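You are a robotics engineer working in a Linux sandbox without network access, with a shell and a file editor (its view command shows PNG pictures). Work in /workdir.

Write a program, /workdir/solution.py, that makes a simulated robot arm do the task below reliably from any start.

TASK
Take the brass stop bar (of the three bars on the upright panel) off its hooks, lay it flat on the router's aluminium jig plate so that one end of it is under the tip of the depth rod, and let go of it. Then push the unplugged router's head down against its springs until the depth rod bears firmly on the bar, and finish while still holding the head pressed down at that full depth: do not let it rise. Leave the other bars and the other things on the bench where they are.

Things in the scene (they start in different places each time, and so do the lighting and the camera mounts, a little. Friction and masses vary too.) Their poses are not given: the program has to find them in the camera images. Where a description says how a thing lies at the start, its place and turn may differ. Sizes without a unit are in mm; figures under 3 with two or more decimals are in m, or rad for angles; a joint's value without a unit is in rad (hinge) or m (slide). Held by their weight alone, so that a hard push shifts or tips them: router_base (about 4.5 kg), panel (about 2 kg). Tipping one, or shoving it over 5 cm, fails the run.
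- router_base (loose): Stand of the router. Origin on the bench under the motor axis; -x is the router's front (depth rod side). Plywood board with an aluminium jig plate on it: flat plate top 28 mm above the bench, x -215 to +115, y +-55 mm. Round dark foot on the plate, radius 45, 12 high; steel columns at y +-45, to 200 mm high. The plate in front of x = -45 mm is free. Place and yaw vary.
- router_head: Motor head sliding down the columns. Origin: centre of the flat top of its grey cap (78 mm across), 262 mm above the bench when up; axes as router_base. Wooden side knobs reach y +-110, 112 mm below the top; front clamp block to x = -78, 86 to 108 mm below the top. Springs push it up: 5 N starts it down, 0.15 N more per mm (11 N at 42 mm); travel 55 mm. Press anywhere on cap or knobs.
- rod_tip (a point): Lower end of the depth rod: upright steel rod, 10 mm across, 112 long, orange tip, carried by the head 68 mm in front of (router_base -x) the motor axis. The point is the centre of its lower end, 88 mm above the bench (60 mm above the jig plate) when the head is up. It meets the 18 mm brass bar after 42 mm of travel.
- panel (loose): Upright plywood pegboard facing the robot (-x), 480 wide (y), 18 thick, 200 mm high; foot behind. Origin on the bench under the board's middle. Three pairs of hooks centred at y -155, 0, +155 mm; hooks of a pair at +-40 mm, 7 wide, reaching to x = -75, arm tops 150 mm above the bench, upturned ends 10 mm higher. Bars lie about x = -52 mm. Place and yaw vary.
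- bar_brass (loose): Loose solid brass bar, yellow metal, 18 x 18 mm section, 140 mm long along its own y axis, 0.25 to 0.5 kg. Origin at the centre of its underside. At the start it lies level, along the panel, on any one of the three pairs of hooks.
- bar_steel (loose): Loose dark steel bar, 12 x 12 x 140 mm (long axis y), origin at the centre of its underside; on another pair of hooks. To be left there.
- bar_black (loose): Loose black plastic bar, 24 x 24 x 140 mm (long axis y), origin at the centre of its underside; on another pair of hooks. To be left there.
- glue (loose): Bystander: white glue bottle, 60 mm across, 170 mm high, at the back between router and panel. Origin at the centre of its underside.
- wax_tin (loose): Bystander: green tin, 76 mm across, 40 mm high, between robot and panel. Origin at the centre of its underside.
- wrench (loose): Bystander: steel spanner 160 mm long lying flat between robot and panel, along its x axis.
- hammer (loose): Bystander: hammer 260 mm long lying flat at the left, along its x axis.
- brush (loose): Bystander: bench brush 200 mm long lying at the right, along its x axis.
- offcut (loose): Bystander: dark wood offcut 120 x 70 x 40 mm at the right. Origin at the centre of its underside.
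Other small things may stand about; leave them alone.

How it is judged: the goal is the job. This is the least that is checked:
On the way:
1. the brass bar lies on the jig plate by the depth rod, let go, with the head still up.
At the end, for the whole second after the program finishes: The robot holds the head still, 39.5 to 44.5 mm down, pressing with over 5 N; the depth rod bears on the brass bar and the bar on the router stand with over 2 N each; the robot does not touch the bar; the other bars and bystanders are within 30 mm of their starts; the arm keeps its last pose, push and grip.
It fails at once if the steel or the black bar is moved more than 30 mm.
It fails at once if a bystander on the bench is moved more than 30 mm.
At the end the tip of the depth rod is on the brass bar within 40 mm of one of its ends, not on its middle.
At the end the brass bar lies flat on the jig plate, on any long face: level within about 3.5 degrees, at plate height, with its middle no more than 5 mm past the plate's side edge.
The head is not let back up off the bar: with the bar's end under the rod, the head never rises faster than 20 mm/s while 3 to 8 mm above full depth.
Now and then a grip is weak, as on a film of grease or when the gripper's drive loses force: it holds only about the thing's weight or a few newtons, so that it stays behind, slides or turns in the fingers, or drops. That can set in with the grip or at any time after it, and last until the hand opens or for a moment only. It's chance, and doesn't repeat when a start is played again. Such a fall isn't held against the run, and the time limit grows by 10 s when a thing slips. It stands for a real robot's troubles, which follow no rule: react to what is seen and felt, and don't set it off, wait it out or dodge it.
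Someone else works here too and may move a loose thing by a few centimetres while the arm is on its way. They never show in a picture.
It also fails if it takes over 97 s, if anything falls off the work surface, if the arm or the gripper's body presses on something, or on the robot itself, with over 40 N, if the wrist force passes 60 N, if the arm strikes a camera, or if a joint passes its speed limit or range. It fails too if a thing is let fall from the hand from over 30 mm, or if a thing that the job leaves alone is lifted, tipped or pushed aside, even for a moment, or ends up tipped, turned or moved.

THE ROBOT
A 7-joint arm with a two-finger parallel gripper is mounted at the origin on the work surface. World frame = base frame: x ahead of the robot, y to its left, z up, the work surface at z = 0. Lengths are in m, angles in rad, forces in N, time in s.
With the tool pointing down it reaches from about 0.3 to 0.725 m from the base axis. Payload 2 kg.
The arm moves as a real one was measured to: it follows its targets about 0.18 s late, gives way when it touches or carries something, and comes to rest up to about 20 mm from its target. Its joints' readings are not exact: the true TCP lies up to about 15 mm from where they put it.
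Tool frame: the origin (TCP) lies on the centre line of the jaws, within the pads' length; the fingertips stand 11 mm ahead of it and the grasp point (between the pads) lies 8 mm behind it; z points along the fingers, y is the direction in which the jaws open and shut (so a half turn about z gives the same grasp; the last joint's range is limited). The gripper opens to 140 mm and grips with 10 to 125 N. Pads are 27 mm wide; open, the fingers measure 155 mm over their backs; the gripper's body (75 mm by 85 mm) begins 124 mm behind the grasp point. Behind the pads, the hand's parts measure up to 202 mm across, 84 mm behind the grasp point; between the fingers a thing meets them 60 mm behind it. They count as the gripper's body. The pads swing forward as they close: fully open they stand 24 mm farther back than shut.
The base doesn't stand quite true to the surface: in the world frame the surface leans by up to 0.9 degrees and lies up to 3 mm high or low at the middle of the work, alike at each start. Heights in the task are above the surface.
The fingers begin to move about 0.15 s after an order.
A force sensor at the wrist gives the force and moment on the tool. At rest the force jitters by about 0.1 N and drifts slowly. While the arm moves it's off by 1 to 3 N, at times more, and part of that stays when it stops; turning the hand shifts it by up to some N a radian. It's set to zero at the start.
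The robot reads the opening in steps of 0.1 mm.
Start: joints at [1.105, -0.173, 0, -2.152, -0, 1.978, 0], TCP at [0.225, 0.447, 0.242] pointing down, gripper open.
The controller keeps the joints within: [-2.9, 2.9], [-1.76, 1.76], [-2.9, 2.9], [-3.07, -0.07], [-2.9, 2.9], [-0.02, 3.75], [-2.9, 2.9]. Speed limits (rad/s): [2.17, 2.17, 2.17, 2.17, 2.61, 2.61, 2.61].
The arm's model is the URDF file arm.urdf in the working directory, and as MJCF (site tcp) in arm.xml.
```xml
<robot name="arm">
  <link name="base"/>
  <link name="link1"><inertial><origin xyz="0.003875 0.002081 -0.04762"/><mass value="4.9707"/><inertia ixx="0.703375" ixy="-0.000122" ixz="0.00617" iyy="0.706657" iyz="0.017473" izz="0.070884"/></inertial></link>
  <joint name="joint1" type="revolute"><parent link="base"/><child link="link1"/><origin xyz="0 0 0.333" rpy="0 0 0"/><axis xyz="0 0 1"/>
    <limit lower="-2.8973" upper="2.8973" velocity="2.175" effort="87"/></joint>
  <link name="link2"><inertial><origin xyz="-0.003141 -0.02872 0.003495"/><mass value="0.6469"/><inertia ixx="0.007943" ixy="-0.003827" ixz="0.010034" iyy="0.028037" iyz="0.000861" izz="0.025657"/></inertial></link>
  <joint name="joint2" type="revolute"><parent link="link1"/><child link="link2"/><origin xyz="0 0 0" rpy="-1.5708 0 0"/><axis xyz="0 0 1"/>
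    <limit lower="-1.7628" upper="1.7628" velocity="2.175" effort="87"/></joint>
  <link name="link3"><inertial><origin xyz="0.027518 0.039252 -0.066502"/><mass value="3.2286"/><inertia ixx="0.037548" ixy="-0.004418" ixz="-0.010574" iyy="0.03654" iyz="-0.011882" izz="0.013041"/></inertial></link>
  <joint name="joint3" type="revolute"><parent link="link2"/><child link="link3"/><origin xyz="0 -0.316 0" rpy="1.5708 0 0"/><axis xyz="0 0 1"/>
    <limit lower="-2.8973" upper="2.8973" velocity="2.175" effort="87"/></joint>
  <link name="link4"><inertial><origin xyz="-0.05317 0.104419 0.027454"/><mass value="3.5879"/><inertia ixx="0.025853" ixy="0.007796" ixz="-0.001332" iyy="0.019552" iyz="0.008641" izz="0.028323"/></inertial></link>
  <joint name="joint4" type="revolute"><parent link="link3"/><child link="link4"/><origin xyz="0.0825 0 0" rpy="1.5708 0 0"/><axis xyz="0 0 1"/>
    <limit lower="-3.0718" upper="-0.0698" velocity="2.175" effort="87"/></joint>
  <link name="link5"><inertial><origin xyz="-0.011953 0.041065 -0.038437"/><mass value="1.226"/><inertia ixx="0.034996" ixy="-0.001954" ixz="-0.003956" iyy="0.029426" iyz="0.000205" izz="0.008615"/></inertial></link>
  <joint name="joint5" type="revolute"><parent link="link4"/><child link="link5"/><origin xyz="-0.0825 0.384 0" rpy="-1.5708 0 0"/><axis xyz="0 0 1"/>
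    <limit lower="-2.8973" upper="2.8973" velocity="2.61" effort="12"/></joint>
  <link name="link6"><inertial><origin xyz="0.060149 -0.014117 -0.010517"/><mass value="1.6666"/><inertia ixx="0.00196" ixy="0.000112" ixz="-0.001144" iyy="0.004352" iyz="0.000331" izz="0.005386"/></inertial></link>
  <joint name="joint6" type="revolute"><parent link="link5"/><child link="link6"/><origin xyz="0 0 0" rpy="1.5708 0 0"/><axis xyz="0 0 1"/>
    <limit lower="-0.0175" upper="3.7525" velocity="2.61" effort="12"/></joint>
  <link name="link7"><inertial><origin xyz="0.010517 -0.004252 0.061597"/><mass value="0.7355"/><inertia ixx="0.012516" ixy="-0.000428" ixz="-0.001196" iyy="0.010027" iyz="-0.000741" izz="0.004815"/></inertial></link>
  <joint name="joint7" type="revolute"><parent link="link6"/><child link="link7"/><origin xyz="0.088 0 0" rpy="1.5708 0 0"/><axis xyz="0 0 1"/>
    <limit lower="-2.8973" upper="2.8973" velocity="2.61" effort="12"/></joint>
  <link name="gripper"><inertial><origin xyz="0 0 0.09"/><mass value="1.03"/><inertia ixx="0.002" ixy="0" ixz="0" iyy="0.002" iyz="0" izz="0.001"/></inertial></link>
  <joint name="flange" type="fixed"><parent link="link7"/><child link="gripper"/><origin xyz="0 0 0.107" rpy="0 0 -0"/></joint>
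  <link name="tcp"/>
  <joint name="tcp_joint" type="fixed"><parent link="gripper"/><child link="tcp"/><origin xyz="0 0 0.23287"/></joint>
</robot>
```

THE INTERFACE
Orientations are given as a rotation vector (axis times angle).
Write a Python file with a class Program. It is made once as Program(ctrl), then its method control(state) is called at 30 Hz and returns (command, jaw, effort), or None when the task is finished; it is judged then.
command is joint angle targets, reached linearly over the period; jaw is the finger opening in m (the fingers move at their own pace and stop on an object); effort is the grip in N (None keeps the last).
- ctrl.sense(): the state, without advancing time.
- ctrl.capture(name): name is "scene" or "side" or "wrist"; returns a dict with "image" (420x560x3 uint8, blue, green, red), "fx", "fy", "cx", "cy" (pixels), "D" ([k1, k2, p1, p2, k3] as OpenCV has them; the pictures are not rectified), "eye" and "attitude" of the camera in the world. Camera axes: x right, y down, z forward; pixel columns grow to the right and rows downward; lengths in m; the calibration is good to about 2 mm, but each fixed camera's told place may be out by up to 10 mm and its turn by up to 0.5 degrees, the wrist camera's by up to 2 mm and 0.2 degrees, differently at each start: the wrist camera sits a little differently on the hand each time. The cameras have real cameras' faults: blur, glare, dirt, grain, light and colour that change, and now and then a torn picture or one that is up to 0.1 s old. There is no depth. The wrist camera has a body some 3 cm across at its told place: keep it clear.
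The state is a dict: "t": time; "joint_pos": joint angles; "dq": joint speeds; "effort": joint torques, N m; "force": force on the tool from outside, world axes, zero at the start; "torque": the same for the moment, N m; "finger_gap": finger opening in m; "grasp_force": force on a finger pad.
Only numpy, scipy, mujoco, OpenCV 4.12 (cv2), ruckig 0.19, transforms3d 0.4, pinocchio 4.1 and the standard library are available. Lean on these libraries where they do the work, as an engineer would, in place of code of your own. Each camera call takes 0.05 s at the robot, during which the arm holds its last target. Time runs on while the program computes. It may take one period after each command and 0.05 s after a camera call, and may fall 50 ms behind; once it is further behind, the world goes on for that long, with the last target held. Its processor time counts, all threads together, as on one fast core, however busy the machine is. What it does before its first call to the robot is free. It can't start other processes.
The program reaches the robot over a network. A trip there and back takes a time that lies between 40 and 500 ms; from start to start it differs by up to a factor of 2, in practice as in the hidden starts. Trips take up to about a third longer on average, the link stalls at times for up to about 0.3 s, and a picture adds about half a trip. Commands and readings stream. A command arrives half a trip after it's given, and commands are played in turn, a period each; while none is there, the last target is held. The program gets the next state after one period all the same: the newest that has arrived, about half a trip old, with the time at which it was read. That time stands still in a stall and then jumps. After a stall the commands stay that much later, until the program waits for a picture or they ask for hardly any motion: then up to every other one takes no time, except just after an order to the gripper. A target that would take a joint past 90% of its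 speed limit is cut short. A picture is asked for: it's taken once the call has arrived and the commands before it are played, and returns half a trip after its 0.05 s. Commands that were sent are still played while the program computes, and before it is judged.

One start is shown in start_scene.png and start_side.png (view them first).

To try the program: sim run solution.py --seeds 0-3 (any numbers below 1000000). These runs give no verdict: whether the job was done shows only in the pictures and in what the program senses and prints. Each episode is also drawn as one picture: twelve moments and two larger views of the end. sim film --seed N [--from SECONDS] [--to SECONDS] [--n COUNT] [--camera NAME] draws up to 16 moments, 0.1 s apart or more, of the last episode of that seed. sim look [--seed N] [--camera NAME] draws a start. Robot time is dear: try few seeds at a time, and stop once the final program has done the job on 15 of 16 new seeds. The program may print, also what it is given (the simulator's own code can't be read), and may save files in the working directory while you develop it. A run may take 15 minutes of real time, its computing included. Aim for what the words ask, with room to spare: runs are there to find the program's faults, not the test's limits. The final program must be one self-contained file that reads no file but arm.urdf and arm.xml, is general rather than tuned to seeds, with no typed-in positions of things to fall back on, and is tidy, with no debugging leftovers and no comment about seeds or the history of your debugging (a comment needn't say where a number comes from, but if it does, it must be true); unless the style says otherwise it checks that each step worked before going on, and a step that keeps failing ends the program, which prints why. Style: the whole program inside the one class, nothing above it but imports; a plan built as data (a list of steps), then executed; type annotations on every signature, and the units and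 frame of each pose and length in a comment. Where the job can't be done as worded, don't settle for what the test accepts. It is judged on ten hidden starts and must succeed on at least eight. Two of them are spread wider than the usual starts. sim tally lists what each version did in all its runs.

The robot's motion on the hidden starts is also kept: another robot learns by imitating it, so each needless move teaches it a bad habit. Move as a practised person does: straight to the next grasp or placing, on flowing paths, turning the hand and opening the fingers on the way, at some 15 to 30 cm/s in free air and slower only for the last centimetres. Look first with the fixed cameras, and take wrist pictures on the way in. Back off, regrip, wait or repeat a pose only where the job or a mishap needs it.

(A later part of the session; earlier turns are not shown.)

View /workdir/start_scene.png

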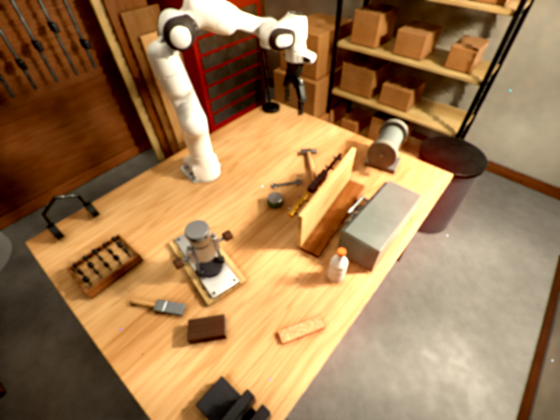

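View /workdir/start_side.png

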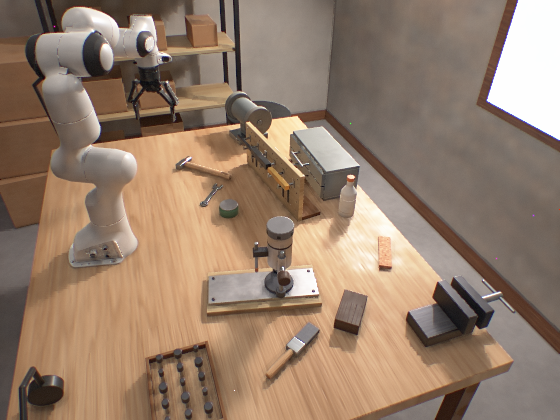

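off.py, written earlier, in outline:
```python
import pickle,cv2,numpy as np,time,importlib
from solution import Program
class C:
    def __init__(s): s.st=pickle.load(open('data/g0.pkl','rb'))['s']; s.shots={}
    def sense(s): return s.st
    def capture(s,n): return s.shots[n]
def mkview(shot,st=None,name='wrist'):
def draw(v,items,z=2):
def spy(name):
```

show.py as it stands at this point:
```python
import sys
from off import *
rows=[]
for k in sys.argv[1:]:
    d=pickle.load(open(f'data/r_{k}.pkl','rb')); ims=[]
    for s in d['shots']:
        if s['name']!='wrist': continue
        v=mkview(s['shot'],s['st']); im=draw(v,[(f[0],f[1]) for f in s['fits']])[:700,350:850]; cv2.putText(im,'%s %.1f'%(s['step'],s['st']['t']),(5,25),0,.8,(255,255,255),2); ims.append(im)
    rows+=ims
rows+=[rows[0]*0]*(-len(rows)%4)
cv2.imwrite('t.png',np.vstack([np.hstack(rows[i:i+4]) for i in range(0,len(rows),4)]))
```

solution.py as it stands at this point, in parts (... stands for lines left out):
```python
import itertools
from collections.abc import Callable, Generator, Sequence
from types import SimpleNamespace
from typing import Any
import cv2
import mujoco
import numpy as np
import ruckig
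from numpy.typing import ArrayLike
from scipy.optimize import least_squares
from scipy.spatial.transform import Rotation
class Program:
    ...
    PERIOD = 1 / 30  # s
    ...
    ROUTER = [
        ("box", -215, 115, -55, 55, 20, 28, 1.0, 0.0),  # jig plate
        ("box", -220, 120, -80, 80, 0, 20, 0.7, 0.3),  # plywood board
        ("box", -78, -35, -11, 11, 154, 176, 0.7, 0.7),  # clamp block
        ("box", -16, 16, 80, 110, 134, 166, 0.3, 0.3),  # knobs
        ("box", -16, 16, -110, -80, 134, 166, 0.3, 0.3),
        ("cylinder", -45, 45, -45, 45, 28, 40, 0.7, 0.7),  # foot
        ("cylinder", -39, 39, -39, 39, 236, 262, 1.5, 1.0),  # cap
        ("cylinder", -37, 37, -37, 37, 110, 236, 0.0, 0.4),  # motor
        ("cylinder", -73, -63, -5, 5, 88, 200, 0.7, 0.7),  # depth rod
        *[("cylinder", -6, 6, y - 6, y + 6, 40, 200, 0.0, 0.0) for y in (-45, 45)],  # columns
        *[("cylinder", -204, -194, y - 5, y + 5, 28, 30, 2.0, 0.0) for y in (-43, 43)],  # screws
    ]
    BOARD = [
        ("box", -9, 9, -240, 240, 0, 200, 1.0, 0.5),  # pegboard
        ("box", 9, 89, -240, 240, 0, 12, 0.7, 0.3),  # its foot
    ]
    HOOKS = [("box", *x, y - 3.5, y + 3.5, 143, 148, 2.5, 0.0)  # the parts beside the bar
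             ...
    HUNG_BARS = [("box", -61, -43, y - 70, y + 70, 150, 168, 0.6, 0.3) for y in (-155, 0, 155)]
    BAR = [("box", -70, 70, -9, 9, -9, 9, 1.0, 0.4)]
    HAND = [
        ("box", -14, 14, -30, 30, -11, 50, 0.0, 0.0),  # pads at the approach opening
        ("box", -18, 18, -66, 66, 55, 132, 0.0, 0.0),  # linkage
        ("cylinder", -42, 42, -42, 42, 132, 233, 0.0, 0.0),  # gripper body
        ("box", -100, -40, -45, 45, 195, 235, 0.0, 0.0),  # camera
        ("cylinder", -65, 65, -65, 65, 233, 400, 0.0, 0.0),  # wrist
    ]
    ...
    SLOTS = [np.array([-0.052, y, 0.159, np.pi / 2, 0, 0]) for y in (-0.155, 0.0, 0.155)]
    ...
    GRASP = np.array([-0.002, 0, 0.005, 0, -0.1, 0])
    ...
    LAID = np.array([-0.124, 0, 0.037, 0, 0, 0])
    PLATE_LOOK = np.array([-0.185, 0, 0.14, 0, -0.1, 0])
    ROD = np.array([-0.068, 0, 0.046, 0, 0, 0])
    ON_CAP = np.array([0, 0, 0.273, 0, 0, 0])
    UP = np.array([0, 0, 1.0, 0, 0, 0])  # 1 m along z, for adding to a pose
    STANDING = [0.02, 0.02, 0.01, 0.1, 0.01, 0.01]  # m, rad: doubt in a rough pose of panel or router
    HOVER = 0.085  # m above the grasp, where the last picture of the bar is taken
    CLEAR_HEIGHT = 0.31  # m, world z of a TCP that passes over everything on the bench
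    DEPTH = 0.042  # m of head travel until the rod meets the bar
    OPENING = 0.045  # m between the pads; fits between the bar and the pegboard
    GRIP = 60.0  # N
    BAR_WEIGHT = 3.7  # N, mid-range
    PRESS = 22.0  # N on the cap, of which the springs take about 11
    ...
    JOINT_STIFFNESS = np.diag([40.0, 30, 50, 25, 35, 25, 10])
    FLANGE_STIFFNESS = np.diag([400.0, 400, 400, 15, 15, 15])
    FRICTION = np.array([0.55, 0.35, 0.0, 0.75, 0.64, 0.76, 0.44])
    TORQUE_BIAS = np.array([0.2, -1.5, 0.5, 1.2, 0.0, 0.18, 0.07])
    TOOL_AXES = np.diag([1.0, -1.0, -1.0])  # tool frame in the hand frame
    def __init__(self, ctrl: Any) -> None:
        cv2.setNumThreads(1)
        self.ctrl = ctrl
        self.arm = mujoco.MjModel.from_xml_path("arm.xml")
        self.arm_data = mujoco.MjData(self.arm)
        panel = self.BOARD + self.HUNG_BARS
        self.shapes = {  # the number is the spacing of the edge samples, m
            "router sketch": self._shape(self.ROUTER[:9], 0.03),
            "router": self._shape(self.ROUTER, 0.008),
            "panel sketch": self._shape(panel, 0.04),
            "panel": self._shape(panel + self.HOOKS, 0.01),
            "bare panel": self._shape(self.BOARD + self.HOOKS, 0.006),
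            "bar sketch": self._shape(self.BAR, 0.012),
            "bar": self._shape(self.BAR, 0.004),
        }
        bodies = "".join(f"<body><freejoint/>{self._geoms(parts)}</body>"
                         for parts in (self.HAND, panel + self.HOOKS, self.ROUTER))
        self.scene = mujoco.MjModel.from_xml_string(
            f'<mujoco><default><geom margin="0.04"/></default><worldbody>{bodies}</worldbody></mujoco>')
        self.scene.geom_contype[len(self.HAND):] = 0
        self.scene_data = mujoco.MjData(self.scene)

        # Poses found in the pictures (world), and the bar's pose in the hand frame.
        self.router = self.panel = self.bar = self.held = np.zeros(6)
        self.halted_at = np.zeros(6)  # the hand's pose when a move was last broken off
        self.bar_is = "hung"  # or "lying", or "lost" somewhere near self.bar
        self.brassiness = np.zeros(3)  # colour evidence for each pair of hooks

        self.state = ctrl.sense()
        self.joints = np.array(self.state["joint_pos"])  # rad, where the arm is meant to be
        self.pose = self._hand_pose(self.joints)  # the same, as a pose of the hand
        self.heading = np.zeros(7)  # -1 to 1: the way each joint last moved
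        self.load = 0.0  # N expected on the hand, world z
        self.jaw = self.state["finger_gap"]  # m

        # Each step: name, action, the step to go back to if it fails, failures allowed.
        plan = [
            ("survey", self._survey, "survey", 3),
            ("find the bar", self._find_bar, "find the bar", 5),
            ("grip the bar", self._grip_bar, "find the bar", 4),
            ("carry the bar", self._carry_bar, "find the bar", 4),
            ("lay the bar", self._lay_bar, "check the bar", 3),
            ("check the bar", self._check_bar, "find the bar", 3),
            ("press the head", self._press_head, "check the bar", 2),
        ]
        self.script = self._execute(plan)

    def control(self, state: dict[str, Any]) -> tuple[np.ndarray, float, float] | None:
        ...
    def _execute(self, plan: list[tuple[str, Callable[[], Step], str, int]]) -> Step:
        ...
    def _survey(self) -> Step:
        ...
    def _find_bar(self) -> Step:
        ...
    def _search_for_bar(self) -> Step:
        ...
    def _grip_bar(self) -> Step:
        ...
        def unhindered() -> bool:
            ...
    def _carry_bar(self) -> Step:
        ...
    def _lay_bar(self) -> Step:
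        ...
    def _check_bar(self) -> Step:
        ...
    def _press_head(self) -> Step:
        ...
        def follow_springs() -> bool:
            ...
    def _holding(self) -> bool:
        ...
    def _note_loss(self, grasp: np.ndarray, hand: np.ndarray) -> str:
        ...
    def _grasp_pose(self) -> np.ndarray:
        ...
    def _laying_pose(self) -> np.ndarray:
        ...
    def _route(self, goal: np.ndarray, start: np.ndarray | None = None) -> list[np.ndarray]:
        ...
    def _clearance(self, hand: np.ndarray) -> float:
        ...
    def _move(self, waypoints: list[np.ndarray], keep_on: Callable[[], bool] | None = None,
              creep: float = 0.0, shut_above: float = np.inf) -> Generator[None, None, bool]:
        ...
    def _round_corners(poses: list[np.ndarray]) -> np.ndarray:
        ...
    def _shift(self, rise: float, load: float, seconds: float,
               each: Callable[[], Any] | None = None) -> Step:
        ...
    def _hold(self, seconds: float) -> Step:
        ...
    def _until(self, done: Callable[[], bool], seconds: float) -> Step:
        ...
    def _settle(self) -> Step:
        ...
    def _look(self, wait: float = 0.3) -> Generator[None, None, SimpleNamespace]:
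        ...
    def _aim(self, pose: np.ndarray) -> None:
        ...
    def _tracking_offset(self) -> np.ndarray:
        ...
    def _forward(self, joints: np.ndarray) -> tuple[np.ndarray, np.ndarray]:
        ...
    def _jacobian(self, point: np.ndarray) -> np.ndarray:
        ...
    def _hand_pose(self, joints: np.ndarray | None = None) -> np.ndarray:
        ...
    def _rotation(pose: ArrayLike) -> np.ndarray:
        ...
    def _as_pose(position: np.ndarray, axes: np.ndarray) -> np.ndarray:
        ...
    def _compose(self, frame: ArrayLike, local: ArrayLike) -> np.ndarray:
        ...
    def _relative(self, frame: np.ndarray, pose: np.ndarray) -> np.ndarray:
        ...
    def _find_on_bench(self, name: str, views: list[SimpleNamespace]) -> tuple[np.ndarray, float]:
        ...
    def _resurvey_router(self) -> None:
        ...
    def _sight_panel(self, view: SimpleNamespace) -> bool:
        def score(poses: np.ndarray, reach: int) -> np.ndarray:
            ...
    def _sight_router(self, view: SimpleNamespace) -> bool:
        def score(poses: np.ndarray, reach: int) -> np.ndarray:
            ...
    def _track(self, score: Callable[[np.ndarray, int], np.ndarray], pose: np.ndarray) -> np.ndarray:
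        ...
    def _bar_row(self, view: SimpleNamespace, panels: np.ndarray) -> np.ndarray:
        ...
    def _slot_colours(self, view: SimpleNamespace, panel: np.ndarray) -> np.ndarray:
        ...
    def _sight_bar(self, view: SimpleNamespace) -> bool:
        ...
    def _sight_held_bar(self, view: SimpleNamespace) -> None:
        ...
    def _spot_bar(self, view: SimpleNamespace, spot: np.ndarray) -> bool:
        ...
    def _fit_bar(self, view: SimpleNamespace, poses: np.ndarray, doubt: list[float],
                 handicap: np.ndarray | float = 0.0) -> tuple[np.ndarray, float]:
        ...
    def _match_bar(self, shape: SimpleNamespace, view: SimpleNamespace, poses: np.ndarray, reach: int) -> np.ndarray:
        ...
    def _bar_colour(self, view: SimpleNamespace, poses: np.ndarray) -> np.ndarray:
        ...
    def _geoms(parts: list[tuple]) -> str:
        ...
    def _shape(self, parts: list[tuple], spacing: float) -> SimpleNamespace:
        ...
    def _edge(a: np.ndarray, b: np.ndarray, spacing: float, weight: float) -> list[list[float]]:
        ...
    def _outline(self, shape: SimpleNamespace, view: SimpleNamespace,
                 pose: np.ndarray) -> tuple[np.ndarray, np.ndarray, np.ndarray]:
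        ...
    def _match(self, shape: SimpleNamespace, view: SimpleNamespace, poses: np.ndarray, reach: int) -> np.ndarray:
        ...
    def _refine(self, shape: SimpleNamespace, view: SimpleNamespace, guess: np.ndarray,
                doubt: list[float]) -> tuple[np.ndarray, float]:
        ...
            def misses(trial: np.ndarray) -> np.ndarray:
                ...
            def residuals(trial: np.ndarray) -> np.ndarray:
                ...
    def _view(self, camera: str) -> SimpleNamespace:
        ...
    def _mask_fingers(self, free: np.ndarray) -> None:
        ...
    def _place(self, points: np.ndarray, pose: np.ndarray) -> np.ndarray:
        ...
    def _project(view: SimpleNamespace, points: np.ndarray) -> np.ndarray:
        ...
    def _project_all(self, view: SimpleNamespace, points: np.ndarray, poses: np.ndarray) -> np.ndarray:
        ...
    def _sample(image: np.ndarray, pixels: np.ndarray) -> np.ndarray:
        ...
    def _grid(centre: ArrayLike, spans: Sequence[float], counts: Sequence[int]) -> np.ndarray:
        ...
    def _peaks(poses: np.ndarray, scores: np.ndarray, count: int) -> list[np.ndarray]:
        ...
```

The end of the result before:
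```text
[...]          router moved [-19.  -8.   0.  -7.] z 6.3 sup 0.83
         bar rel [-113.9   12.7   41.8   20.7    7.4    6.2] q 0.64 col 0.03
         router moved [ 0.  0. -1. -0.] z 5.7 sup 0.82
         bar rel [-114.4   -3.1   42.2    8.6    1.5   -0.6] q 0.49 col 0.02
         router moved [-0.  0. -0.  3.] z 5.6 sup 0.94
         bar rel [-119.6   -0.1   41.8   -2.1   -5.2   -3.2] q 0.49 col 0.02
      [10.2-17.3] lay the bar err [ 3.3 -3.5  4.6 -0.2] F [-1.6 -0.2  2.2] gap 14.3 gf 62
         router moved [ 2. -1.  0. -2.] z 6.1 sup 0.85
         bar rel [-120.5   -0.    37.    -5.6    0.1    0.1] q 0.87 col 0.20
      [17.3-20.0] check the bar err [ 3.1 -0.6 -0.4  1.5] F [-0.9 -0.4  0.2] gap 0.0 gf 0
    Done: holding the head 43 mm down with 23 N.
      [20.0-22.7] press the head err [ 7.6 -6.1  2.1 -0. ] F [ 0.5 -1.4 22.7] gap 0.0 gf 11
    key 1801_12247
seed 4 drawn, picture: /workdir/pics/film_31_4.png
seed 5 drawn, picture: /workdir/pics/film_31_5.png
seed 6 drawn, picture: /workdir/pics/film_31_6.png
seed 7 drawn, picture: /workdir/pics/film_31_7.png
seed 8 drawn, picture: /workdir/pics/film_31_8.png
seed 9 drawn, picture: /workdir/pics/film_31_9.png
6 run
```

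```bash
cd /workdir; cat > cal0.py <<'E'
from off import *
import glob
from scipy.spatial.transform import Rotation as R
out=[]
for f in sorted(glob.glob('data/r_*')):
    d=pickle.load(open(f,'rb')); S=d['shots']; vs=[mkview(s['shot'],None,s['name']) for s in S[:2]]
    fx={n:P._find_on_bench(n,vs)[0] for n in('router','panel')}; obs=[]
    for s in S:
        if s['name']!='wrist': continue
        v=mkview(s['shot'],s['st'])
        for n,p,sup in s['fits']:
            if n=='bar':
                if s['step'] in('find the bar','lay the bar','check the bar'):
                    ray=p[:3]-v.eye; ray/=ray[2]; rs=[]
                    for dz in(-.008,-.004,0,.004):
                        g=p.copy(); g[:3]+=ray*dz; rs.append(P._refine(P.shapes['bar'],v,g,[.02,.02,.02,.1,.005,.005]))
                    print(f[7:-4],s['step'],'bar dz free',[(round((q[2]-p[2])*1e3,1),round(u,2)) for q,u in rs])
                continue
            q,u=P._refine(P.shapes[n],v,p,[.02,.02,.02,.1,.1,.1]); q,u=P._refine(P.shapes[n],v,q,[.02,.02,.02,.1,.1,.1])
            if n=='router': print('                                                  ',s['step'],(q-p)*1e3)
            obs.append((n,s['step'],q,p,v.eye,R.from_rotvec(s['shot']['attitude']).as_matrix(),s['st']['joint_pos']))
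    out.append((f,fx,obs))
pickle.dump(out,open('cal.pkl','wb'))
E
export OMP_NUM_THREADS=1 OPENBLAS_NUM_THREADS=1; python cal0.py | sed 's/np.float64//g'; python show.py 1829_12570 1801_12247
```

View /workdir/t.png

```text
1471_12149 find the bar bar dz free [((-19.5), 0.9), ((-18.3), 0.9), ((-17.4), 0.9), ((-17.6), 0.9)]
                                                   carry the bar [  0.212  -0.331   2.862  -0.586 -14.916  -7.675]
                                                   check the bar [ 0.493 -0.307  0.524 -1.12  -3.76  -0.857]
1471_12149 check the bar bar dz free [((-19.3), 0.99), ((-18.8), 0.99), ((-17.3), 0.99), ((-15.7), 0.99)]
1482_12323 find the bar bar dz free [((-5.7), 0.98), ((-5.7), 0.98), ((-5.7), 0.98), ((-5.5), 0.98)]
                                                   carry the bar [  0.383  -0.465   3.225  -0.949 -17.683  -4.439]
                                                   lay the bar [  0.542  -0.113   3.455   1.649 -23.003  -5.565]
1482_12323 lay the bar bar dz free [((7.3), 0.96), ((7.4), 0.97), ((7.5), 0.96), ((7.6), 0.9)]
                                                   check the bar [  0.527  -0.411   1.718   0.107 -12.953 -10.065]
1482_12323 check the bar bar dz free [((-1.2), 0.92), ((5.3), 0.93), ((6.1), 0.93), ((6.8), 0.93)]
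1483_12445 find the bar bar dz free [((-18.8), 0.86), ((-17.5), 0.84), ((-17.7), 0.85), ((-16.4), 0.84)]
                                                   carry the bar [  0.268  -0.5     3.217  -1.425 -16.322  -4.694]
                                                   lay the bar [  0.443  -0.047   4.479   1.842 -27.492 -10.722]
1483_12445 lay the bar bar dz free [((11.9), 0.98), ((11.2), 0.92), ((11.4), 0.91), ((11.2), 0.93)]
                                                   check the bar [ -0.031  -0.157   0.279  -0.482 -11.454  -6.778]
1483_12445 check the bar bar dz free [((-0.9), 0.93), ((0.3), 0.94), ((0.2), 0.93), ((-0.2), 0.94)]
1648_12221 find the bar bar dz free [((-12.4), 0.91), ((2.9), 0.87), ((2.8), 0.85), ((2.8), 0.84)]
                                                   carry the bar [ 0.154 -0.153  1.744 -0.077 -8.248 -3.839]
                                                   check the bar [ 0.219 -0.31   0.193 -0.906 -2.027 -1.106]
1648_12221 check the bar bar dz free [((0.0), 0.99), ((-0.2), 0.99), ((0.1), 0.99), ((1.0), 0.99)]
1648_12221 find the bar bar dz free [((4.9), 1.0), ((5.1), 1.0), ((5.1), 1.0), ((5.6), 0.98)]
                                                   carry the bar [  0.609  -0.592   5.315  -0.196 -30.351  -8.953]
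                                                   check the bar [ 0.506 -0.546  1.503 -1.    -7.31   0.348]
1648_12221 check the bar bar dz free [((2.5), 0.97), ((2.8), 0.97), ((3.3), 0.97), ((3.8), 0.98)]
1662_12382 find the bar bar dz free [((3.8), 0.89), ((14.4), 0.87), ((18.0), 0.82), ((18.1), 0.83)]
                                                   carry the bar [  1.561  -0.379   7.571   2.506 -41.849 -16.456]
                                                   lay the bar [  0.148  -0.264   3.716   0.042 -19.64  -16.815]
1662_12382 lay the bar bar dz free [((11.5), 0.96), ((12.2), 0.92), ((12.0), 0.92), ((12.5), 0.83)]
                                                   lay the bar [  0.246  -0.633   4.162  -1.842 -22.741 -12.287]
1662_12382 lay the bar bar dz free [((11.1), 0.96), ((11.7), 0.96), ((11.5), 0.95), ((11.9), 0.84)]
                                                   check the bar [ 0.403 -0.232  1.27   0.424 -2.56  -4.098]
1662_12382 check the bar bar dz free [((1.5), 0.95), ((1.2), 0.95), ((1.7), 0.95), ((2.2), 0.95)]
1674_12286 find the bar bar dz free [((-3.2), 0.86), ((-2.2), 0.85), ((-0.9), 0.85), ((0.5), 0.85)]
                                                   carry the bar [  1.034  -0.422   7.076  -0.859 -39.208 -16.807]
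                                                   check the bar [  0.296  -0.189   2.468   0.354 -13.816 -15.771]
1674_12286 check the bar bar dz free [((0.1), 0.97), ((0.8), 0.97), ((0.8), 0.97), ((0.8), 0.96)]
1676_12426 find the bar bar dz free [((-18.4), 0.98), ((-17.9), 0.99), ((-17.7), 0.99), ((-17.2), 0.99)]
                                                   carry the bar [  0.47   -1.028   7.076  -1.857 -35.985 -14.88 ]
                                                   check the bar [ 0.354 -0.378  1.118 -0.465 -4.039 -0.317]
1676_12426 check the bar bar dz free [((-8.5), 0.94), ((-7.4), 0.94), ((-6.3), 0.94), ((-3.6), 0.95)]
1801_12247 find the bar bar dz free [((-2.3), 1.0), ((-2.2), 0.99), ((-2.0), 0.99), ((-1.9), 0.99)]
                                                   carry the bar [ -0.049  -0.823   3.191  -3.032 -13.362 -24.264]
                                                   lay the bar [  0.4     0.909   3.254   7.989 -21.976 -23.354]
1801_12247 lay the bar bar dz free [((-3.4), 0.88), ((-2.8), 0.86), ((-2.4), 0.89), ((-1.9), 0.92)]
                                                   lay the bar [  0.256   0.594   3.155   6.951 -16.118 -30.084]
1801_12247 lay the bar bar dz free [((10.7), 0.83), ((12.3), 0.97), ((12.3), 0.97), ((12.3), 0.97)]
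                                                   lay the bar [  0.146   0.171   3.552   3.433 -18.817 -26.731]
1801_12247 lay the bar bar dz free [((10.6), 0.81), ((11.7), 0.94), ((12.0), 0.94), ((12.2), 0.94)]
                                                   check the bar [-0.05  -0.176 -0.393 -0.899  0.079 -1.321]
1801_12247 check the bar bar dz free [((-15.1), 0.92), ((-14.1), 0.92), ((-10.2), 0.94), ((-7.4), 0.93)]
1813_12429 find the bar bar dz free [((-28.2), 0.88), ((-28.0), 0.89), ((-27.4), 0.88), ((2.5), 0.72)]
                                                   carry the bar [  0.47   -0.567   4.97   -0.584 -23.385 -26.229]
                                                   lay the bar [  0.249  -0.708   5.415  -1.994 -27.581 -20.255]
1813_12429 lay the bar bar dz free [((6.7), 0.87), ((7.5), 0.83), ((8.1), 0.82), ((8.1), 0.82)]
                                                   lay the bar [  0.486   0.388   3.864   3.889 -22.57  -15.264]
1813_12429 lay the bar bar dz free [((6.9), 0.87), ((7.4), 0.87), ((7.3), 0.81), ((7.9), 0.78)]
                                                   check the bar [ 0.643 -0.2    0.891  0.167 -3.358 -0.756]
1813_12429 check the bar bar dz free [((-22.0), 0.96), ((-20.7), 0.96), ((-19.3), 0.94), ((-15.0), 0.92)]
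1829_12570 find the bar bar dz free [((-28.8), 0.93), ((-28.1), 0.93), ((-1.1), 0.75), ((-0.6), 0.75)]
                                                   carry the bar [  1.013  -0.64    7.135   1.073 -37.468 -11.9  ]
                                                   lay the bar [  0.359  -0.372   5.452   0.634 -31.594 -17.16 ]
1829_12570 lay the bar bar dz free [((9.3), 1.0), ((8.9), 0.94), ((9.1), 0.94), ((9.2), 0.94)]
                                                   check the bar [ -0.254   0.089   0.997  -0.319 -14.398  -0.86 ]
1829_12570 check the bar bar dz free [((-10.4), 0.91), ((-1.6), 0.94), ((-0.8), 0.93), ((-0.7), 0.93)]
```

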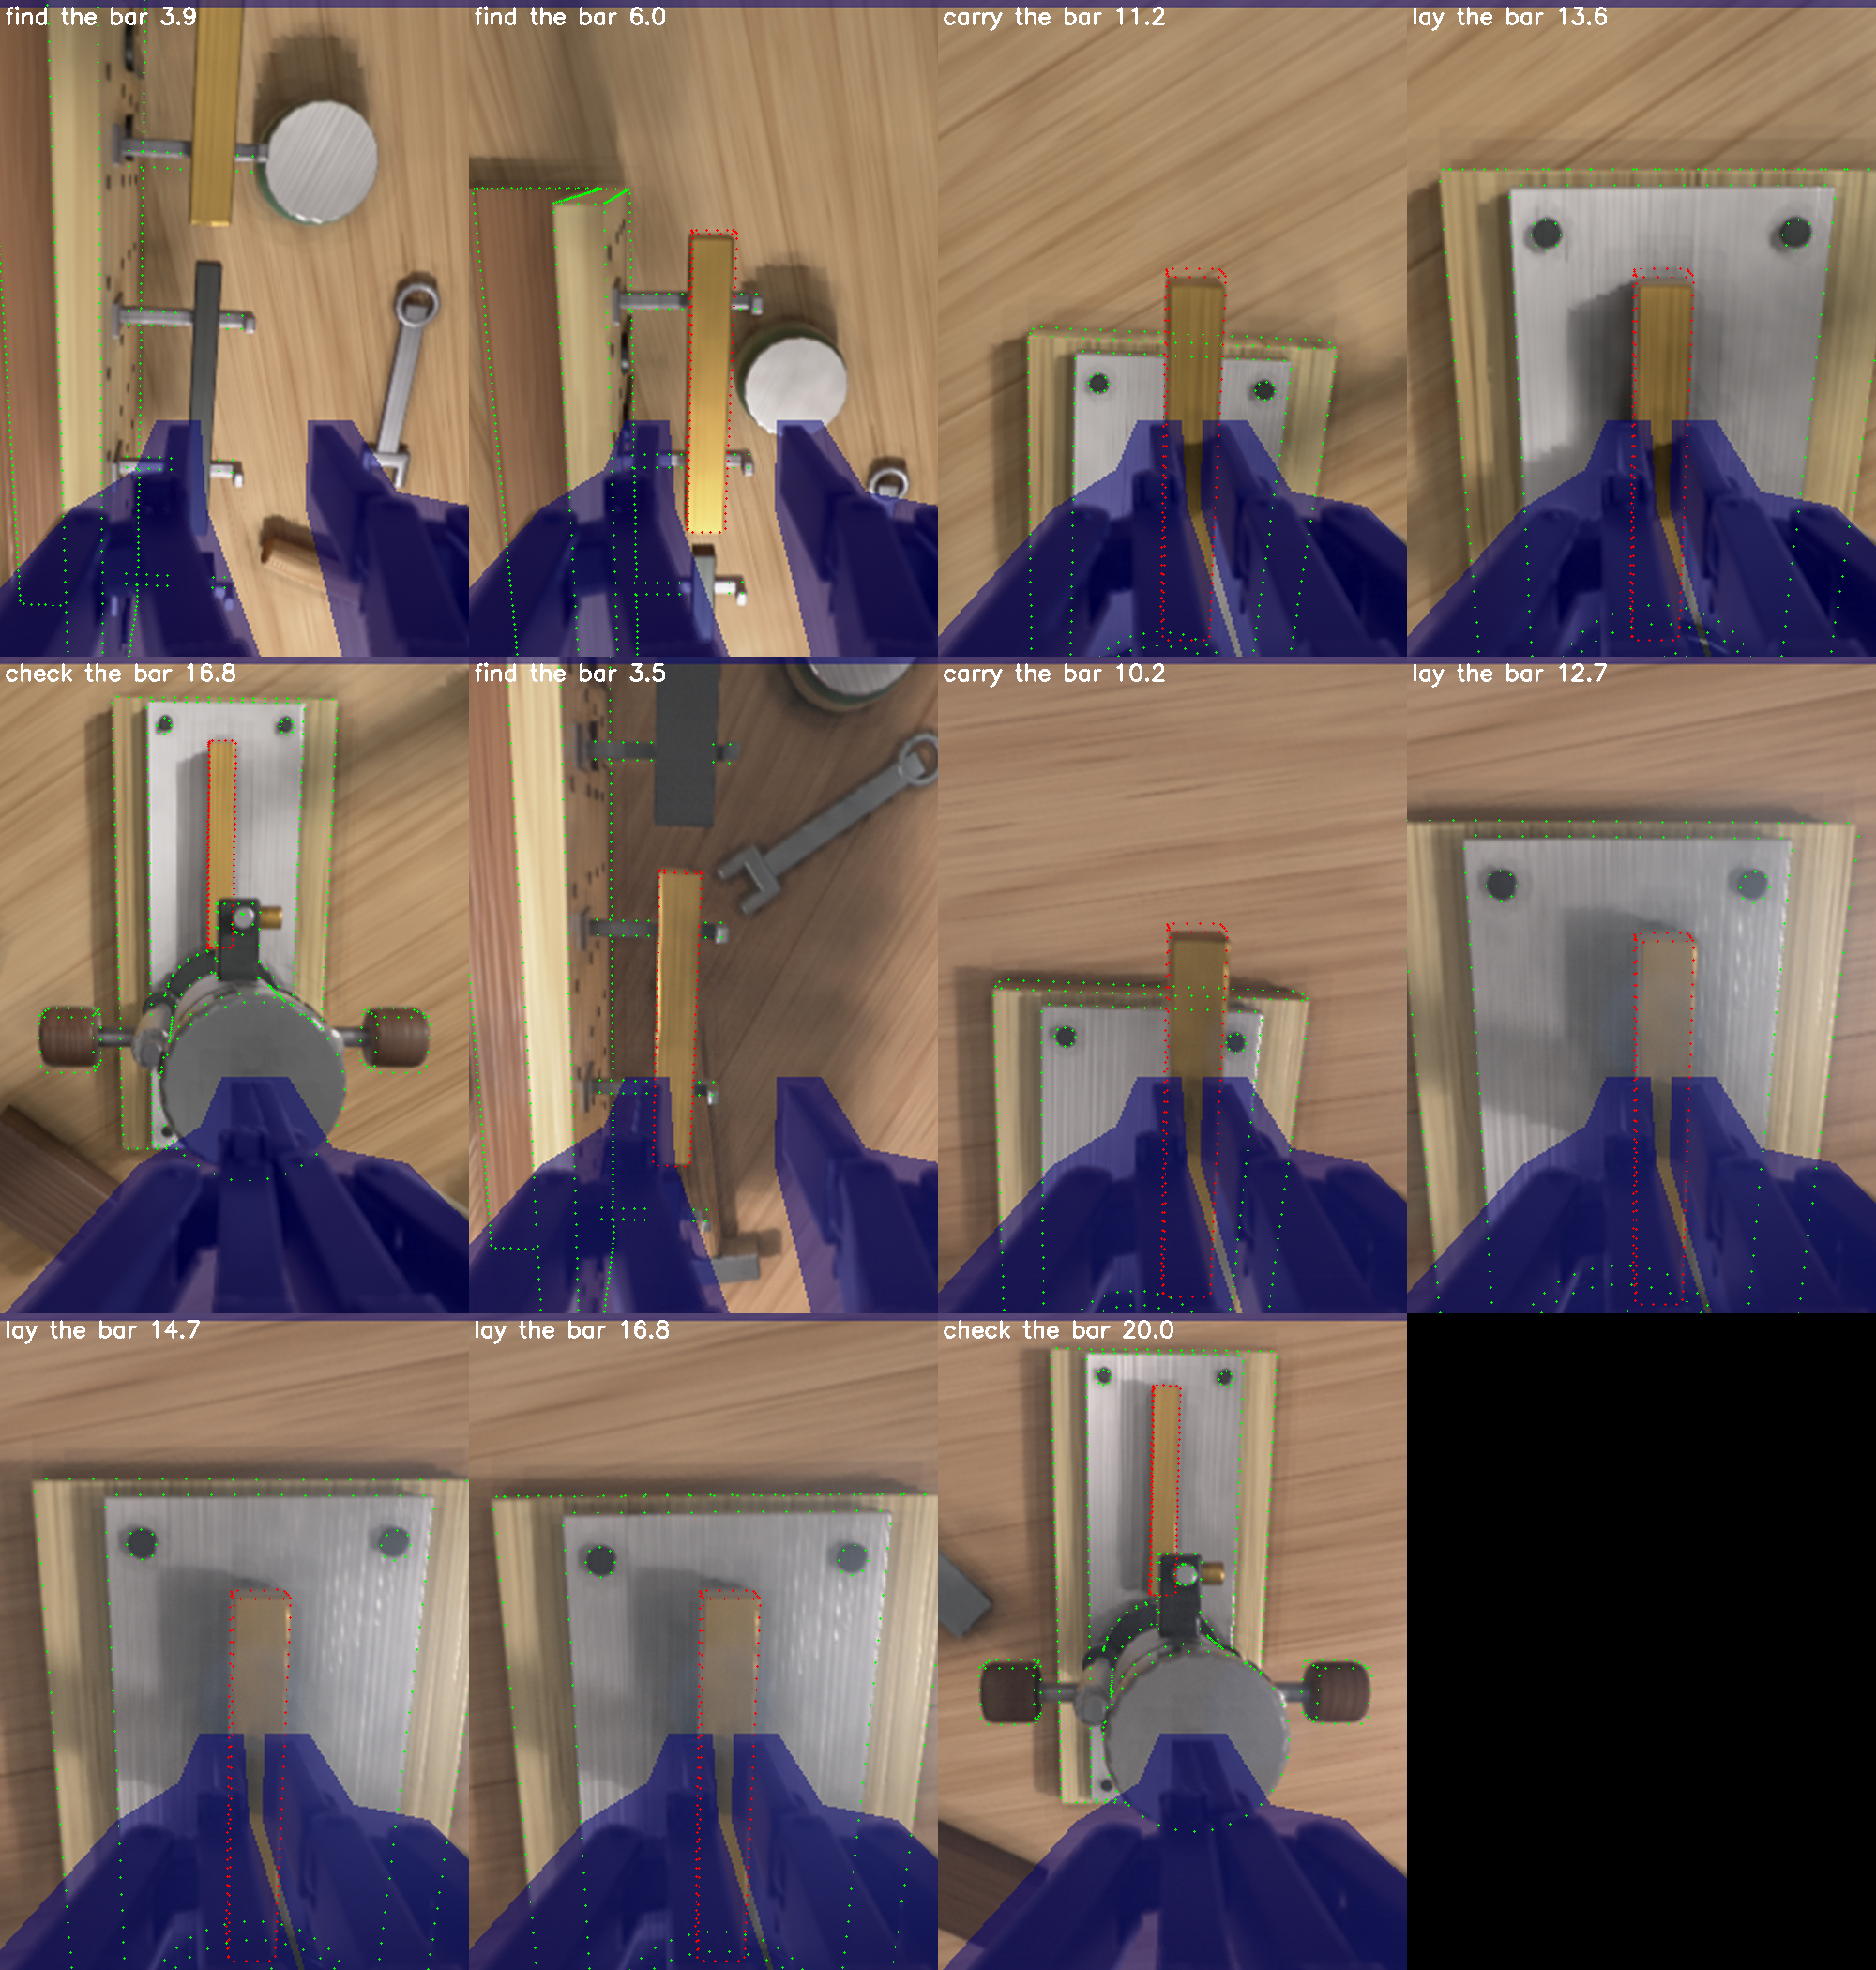

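```bash
cd /workdir; cat > cal1.py <<'E'
from off import *
import mujoco
from scipy.spatial.transform import Rotation as R
from scipy.optimize import least_squares
D=pickle.load(open('cal.pkl','rb'))
moved={'1471_12149':0,'1648_12221':1,'1813_12429':1,'1801_12247':1}  # router views to drop from the front
E=[]
for f,fx,obs in D:
    k=f[7:-4]; ro=[o for o in obs if o[0]=='router']; pa=[o for o in obs if o[0]!='router' and o[3][2]>-.005]
    if k in moved: ro=ro[moved[k]:]
    E.append((k,fx,ro,pa))
def hom(Rm,p): T=np.eye(4);T[:3,:3]=Rm;T[:3,3]=p;return T
def fk(q): p,a=P._forward(q); return hom(a,p)
def grav(q): P.arm_data.qpos[:]=q; mujoco.mj_forward(P.arm,P.arm_data); return P.arm_data.qfrc_bias.copy()
pre=[]
for k,fx,ro,pa in E:
    pre.append([(o[0]=='router',o[1],o[6],grav(o[6]),np.linalg.inv(fk(o[6]))@hom(o[5],o[4]),np.linalg.inv(hom(o[5],o[4]))@hom(P._rotation(o[2]),o[2][:3])) for o in ro+pa])
def res(x,flex,show=False):
    off,tab,fl=x[:7],x[7:10],x[10:17]; r=[off/.02,tab/[.003,.01,.01],fl/(3e-4 if flex else 1e-7)]
    for e,((k,fx,ro,pa),pr) in enumerate(zip(E,pre)):
        m=x[17+6*e:23+6*e]; r.append(m/([.001]*3+[.002]*3)); M=hom(R.from_rotvec(m[3:]).as_matrix(),m[:3]); G={True:[],False:[]}
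        for isr,step,q,g,C,O in pr:
            T=fk(q+off-fl*g)@C@M@O; pt=T@([-.17,0,.028,1] if isr else [-.03,0,.16,1]); eul=R.from_matrix(T[:3,:3]).as_euler('ZYX')
            zs=tab[0]+tab[1]*(pt[0]-.5)+tab[2]*pt[1]; nz=T[:2,2]+tab[1:]
            r.append([(pt[2]-(.028 if isr else .16)-zs)/(.0012 if isr else .003),*(nz/.012)]); G[isr].append([*pt[:2],eul[0]])
            if show: print(k,step[:5],'z %.1f'%((pt[2]-(.028 if isr else .16)-zs)*1e3),nz*1e3,np.array(G[isr][-1])*1e3-np.array(G[isr][0])*1e3)
        for isr,g in G.items():
            if not g: continue
            g=np.array(g); r.append(((g-g.mean(0))/[.0008,.0008,.004]).ravel())
            if isr and k in moved: continue
            p=fx['router' if isr else 'panel'].mean(0); d=g.mean(0)-[*P._place(np.array([[-.17 if isr else -.03,0,0]]),p)[0,:2],p[3]]
            r.append(d/[.007,.007,.009])
            if show: print('      vs fixed',d*1e3)
    return np.concatenate(r)
x0=np.zeros(17+6*len(E)); print('none',(res(x0,0)**2).sum())
np.set_printoptions(precision=1)
for flex in(1,0):
    s=least_squares(res,x0,args=(flex,),loss='soft_l1',x_scale=np.r_[np.full(10,.005),np.full(7,1e-4 if flex else 1e-7),np.full(6*len(E),.001)],max_nfev=30); print(flex,(s.fun**2).sum(),len(s.fun),s.x[:7]*1e3,s.x[7:10]*1e3,s.x[10:17]*1e5, np.sqrt(np.diag(np.linalg.inv(s.jac.T@s.jac)))[:10]*1e3)
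res(s.x,0,True)
E
export OMP_NUM_THREADS=1 OPENBLAS_NUM_THREADS=1; python cal1.py
cat > fr.py <<'E'
from off import *
import glob,mujoco
A=[]
for f in glob.glob('data/r_*'):
    L=pickle.load(open(f,'rb'))['log']
    if len(L[0])<8: continue
    for i in range(len(L)-1):
        st,pose,cur,jaw,load,q,h,r=L[i]
        if cur=='grip the bar' and jaw>0 and L[i+1][3]==0: print(f[7:-4],'grip',(st['joint_pos']-q)*1e3,h)
        if cur=='lay the bar' and L[i+1][2]!=cur: print(f[7:-4],'                 lay',(st['joint_pos']-q)*1e3,h,st['force'][2])
np.set_printoptions(precision=1)
E
sed -i 's/^A=\[\]/np.set_printoptions(precision=1)/' fr.py; python fr.py
```

```text
none 1120.4089676714577
1 131.58340927173566 356 [ -0.7  16.1   3.5   3.4   9.4 -15.6 -36.5] [-4.6 -4.7 -1.6] [ 0.  -8.5  3.9 16.6 -0.3  1.8 -0. ] [6.1 8.7 3.5 6.5 1.4 2.  4.2 2.4 4.3 2.2]
0 133.51071500664537 356 [ -1.    9.2   3.6  -3.8   9.5 -15.7 -36.8] [-3.9 -4.3 -1.5] [ 0. -0.  0.  0. -0.  0. -0.] [6.1 5.1 3.6 2.7 1.4 1.5 4.3 2.2 4.1 2.1]
1471_12149 carry z -0.6 [ 4.1 -6.7] [0. 0. 0.]
1471_12149 check z 0.7 [5.5 2.5] [-0.1 -0.2  0.5]
1482_12323 carry z -1.0 [ 7.9 -1.1] [0. 0. 0.]
1482_12323 lay t z -0.5 [2.7 2.1] [-0.2  0.3  5. ]
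1482_12323 check z -0.1 [4.2 1.4] [0.1 0.7 1.7]
1482_12323 find  z 1.7 [2.1 3.3] [0. 0. 0.]
      vs fixed [ -0.5   0.2 -11.8]
      vs fixed [ 1.4 -4.7 -1.6]
1483_12445 carry z -0.2 [ 7.9 -6.7] [0. 0. 0.]
1483_12445 lay t z 0.3 [-0.3  4.5] [-1.2  0.8 -0.3]
1483_12445 check z -0.0 [1.6 0.6] [-0.1  0.5  1.6]
1483_12445 find  z -0.7 [-13.5 -14.6] [0. 0. 0.]
      vs fixed [ 6.8 -7.7 -1.6]
      vs fixed [ 5.3 -6.9  5.7]
1648_12221 check z -0.9 [ 8.  -3.2] [0. 0. 0.]
1648_12221 carry z -0.1 [0.5 9.4] [ 0.2 -1.1  0.1]
1648_12221 check z -0.1 [ 6.6 -1.5] [ 0.5 -0.1 -1.2]
1648_12221 find  z 0.5 [-32.7 -22.9] [0. 0. 0.]
1648_12221 find  z 1.9 [-14.7  16.4] [ 0.5  0.9 -3.6]
      vs fixed [-10.1 -13.2  19.5]
1662_12382 carry z 0.1 [-17.5  10.3] [0. 0. 0.]
1662_12382 lay t z 0.7 [4.1 2.8] [-1.3  0.9 -4.7]
1662_12382 lay t z 0.2 [-0.4 -0.1] [-1.4  0.8 -5.2]
1662_12382 check z -0.6 [  4.7 -13.9] [-1.3  0.4 -3.6]
1662_12382 find  z 2.0 [-7.5  4. ] [0. 0. 0.]
      vs fixed [-4.3 -5.2 -0.7]
      vs fixed [-8.  -3.  15.3]
1674_12286 carry z -0.2 [-19.1   5.5] [0. 0. 0.]
1674_12286 check z -0.2 [7.4 3.8] [-0.7 -0.2  3.9]
1674_12286 find  z 4.0 [ 4.6 20.9] [0. 0. 0.]
      vs fixed [-3.4  6.9 -4.7]
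      vs fixed [-0.1  6.  -2.7]
1676_12426 carry z -0.4 [-5.3 11.7] [0. 0. 0.]
1676_12426 check z 0.3 [5.9 1.8] [-0.9  0.3 -2.5]
1676_12426 find  z 2.5 [-0.6  5.7] [0. 0. 0.]
      vs fixed [ 8.4 -3.2  6.3]
      vs fixed [ 3.1 -1.3  8.8]
1801_12247 lay t z 0.1 [-7.4  3.3] [0. 0. 0.]
1801_12247 lay t z 0.5 [-1.   8.9] [ 0.1  0.4 -1. ]
1801_12247 lay t z 0.2 [-4.4  6.5] [-0.1  0.4 -1.2]
1801_12247 check z 0.2 [ 6.6 -0.9] [-0.1  0.5 -1.8]
1801_12247 find  z 0.3 [17.7 21.2] [0. 0. 0.]
      vs fixed [10.9 -9.2  9.3]
1813_12429 lay t z -0.0 [-6.8  5.8] [0. 0. 0.]
1813_12429 lay t z -0.0 [-2.2  1.2] [-0.7 -0.2  2.2]
1813_12429 check z 0.6 [ 3.8 -0.3] [0.4 0.3 3.1]
1813_12429 find  z 2.6 [-0.1 11. ] [0. 0. 0.]
      vs fixed [-8.  18.5  6.3]
1829_12570 carry z -1.0 [-7.4 10. ] [0. 0. 0.]
1829_12570 lay t z -0.4 [ 0.2 11.8] [-1.   0.8 -1.3]
1829_12570 check z -0.5 [ 4.6 -0.3] [-0.8  0.2  1.5]
1829_12570 find  z 6.3 [ 16.1 -14.2] [0. 0. 0.]
      vs fixed [ 8.1 -0.  -6.9]
      vs fixed [ 4.9 -1.5 -5.4]
1482_12323 grip [-1.8  3.8  1.6  8.3  0.1 -8.2  0.7] [-0.3  1.   0.  -1.   1.   1.  -1. ]
1482_12323                  lay [ -3.7 -10.4   5.7   3.3   0.   -1.4   1. ] [-1.   1.   0.   1.  -1.   1.  -0.9] 3.2630254118594975
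1813_12429 grip [-0.6  5.6  2.1 10.1 -0.1 -6.3  1.6] [ 1.  1.  0. -1.  1.  1. -1.]
1813_12429                  lay [-0.2 -9.4  3.   6.4 -1.2 -5.3  1. ] [ 1.   1.   0.  -1.   0.8  1.  -0.3] 2.931628885381833
1801_12247 grip [-2.4  2.1  1.2  6.7  0.2 -8.4 -0.1] [-0.2  1.   0.  -1.   1.   1.  -1. ]
1801_12247                  lay [-1.9 -1.8  1.4  9.6  1.7 -3.6 -1.1] [-0.6  1.   0.  -1.   1.   1.  -1. ] 2.2178241000197954
1662_12382 grip [-0.9  1.8  1.6  6.2  0.1 -6.9  1.1] [-0.1  1.   0.  -1.   1.   1.  -1. ]
1662_12382                  lay [-3.2 -7.8  2.4  5.6 -1.1 -3.8 -1.8] [ 1.   1.   0.  -1.   0.9  1.  -0.3] 2.143671346582054
1829_12570 grip [-1.1 -2.3  0.5  3.7  0.2 -7.7  0.4] [ 0.2  1.   0.  -1.   1.   1.  -1. ]
1829_12570                  lay [-3.7 -9.6  2.9  2.3  0.8 -2.1 -1.5] [ 1.  1.  0.  1. -1.  1.  1.] 3.180575052967536
1483_12445 grip [-2.1  4.   1.8  9.6  0.2 -6.9  0.4] [-0.5  1.   0.  -1.   1.   1.  -1. ]
1483_12445                  lay [-2.2 -5.4  4.1  3.   1.1 -0.2  0. ] [-0.7  1.   0.   1.  -1.   1.   1. ] 1.2588234464078907
```

```bash
cd /workdir; export OMP_NUM_THREADS=1 OPENBLAS_NUM_THREADS=1; sed -e 's#tab/\[.003,.01,.01\]#tab/[.0007,.002,.002]#; s/for flex in(1,0)/for flex in(0,)/; s/^res(s.x,0,True)//' cal1.py > cal2.py; python cal2.py
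```

```text
none 1120.4089676714577
0 138.19241548955705 356 [ -2.    3.3   3.9  -4.1   9.7 -16.4 -37.9] [-0.7  0.1 -1.4] [-0. -0.  0.  0.  0.  0. -0.] [6.1 3.1 3.6 2.8 1.4 1.4 4.2 0.9 1.6 1.6]
```

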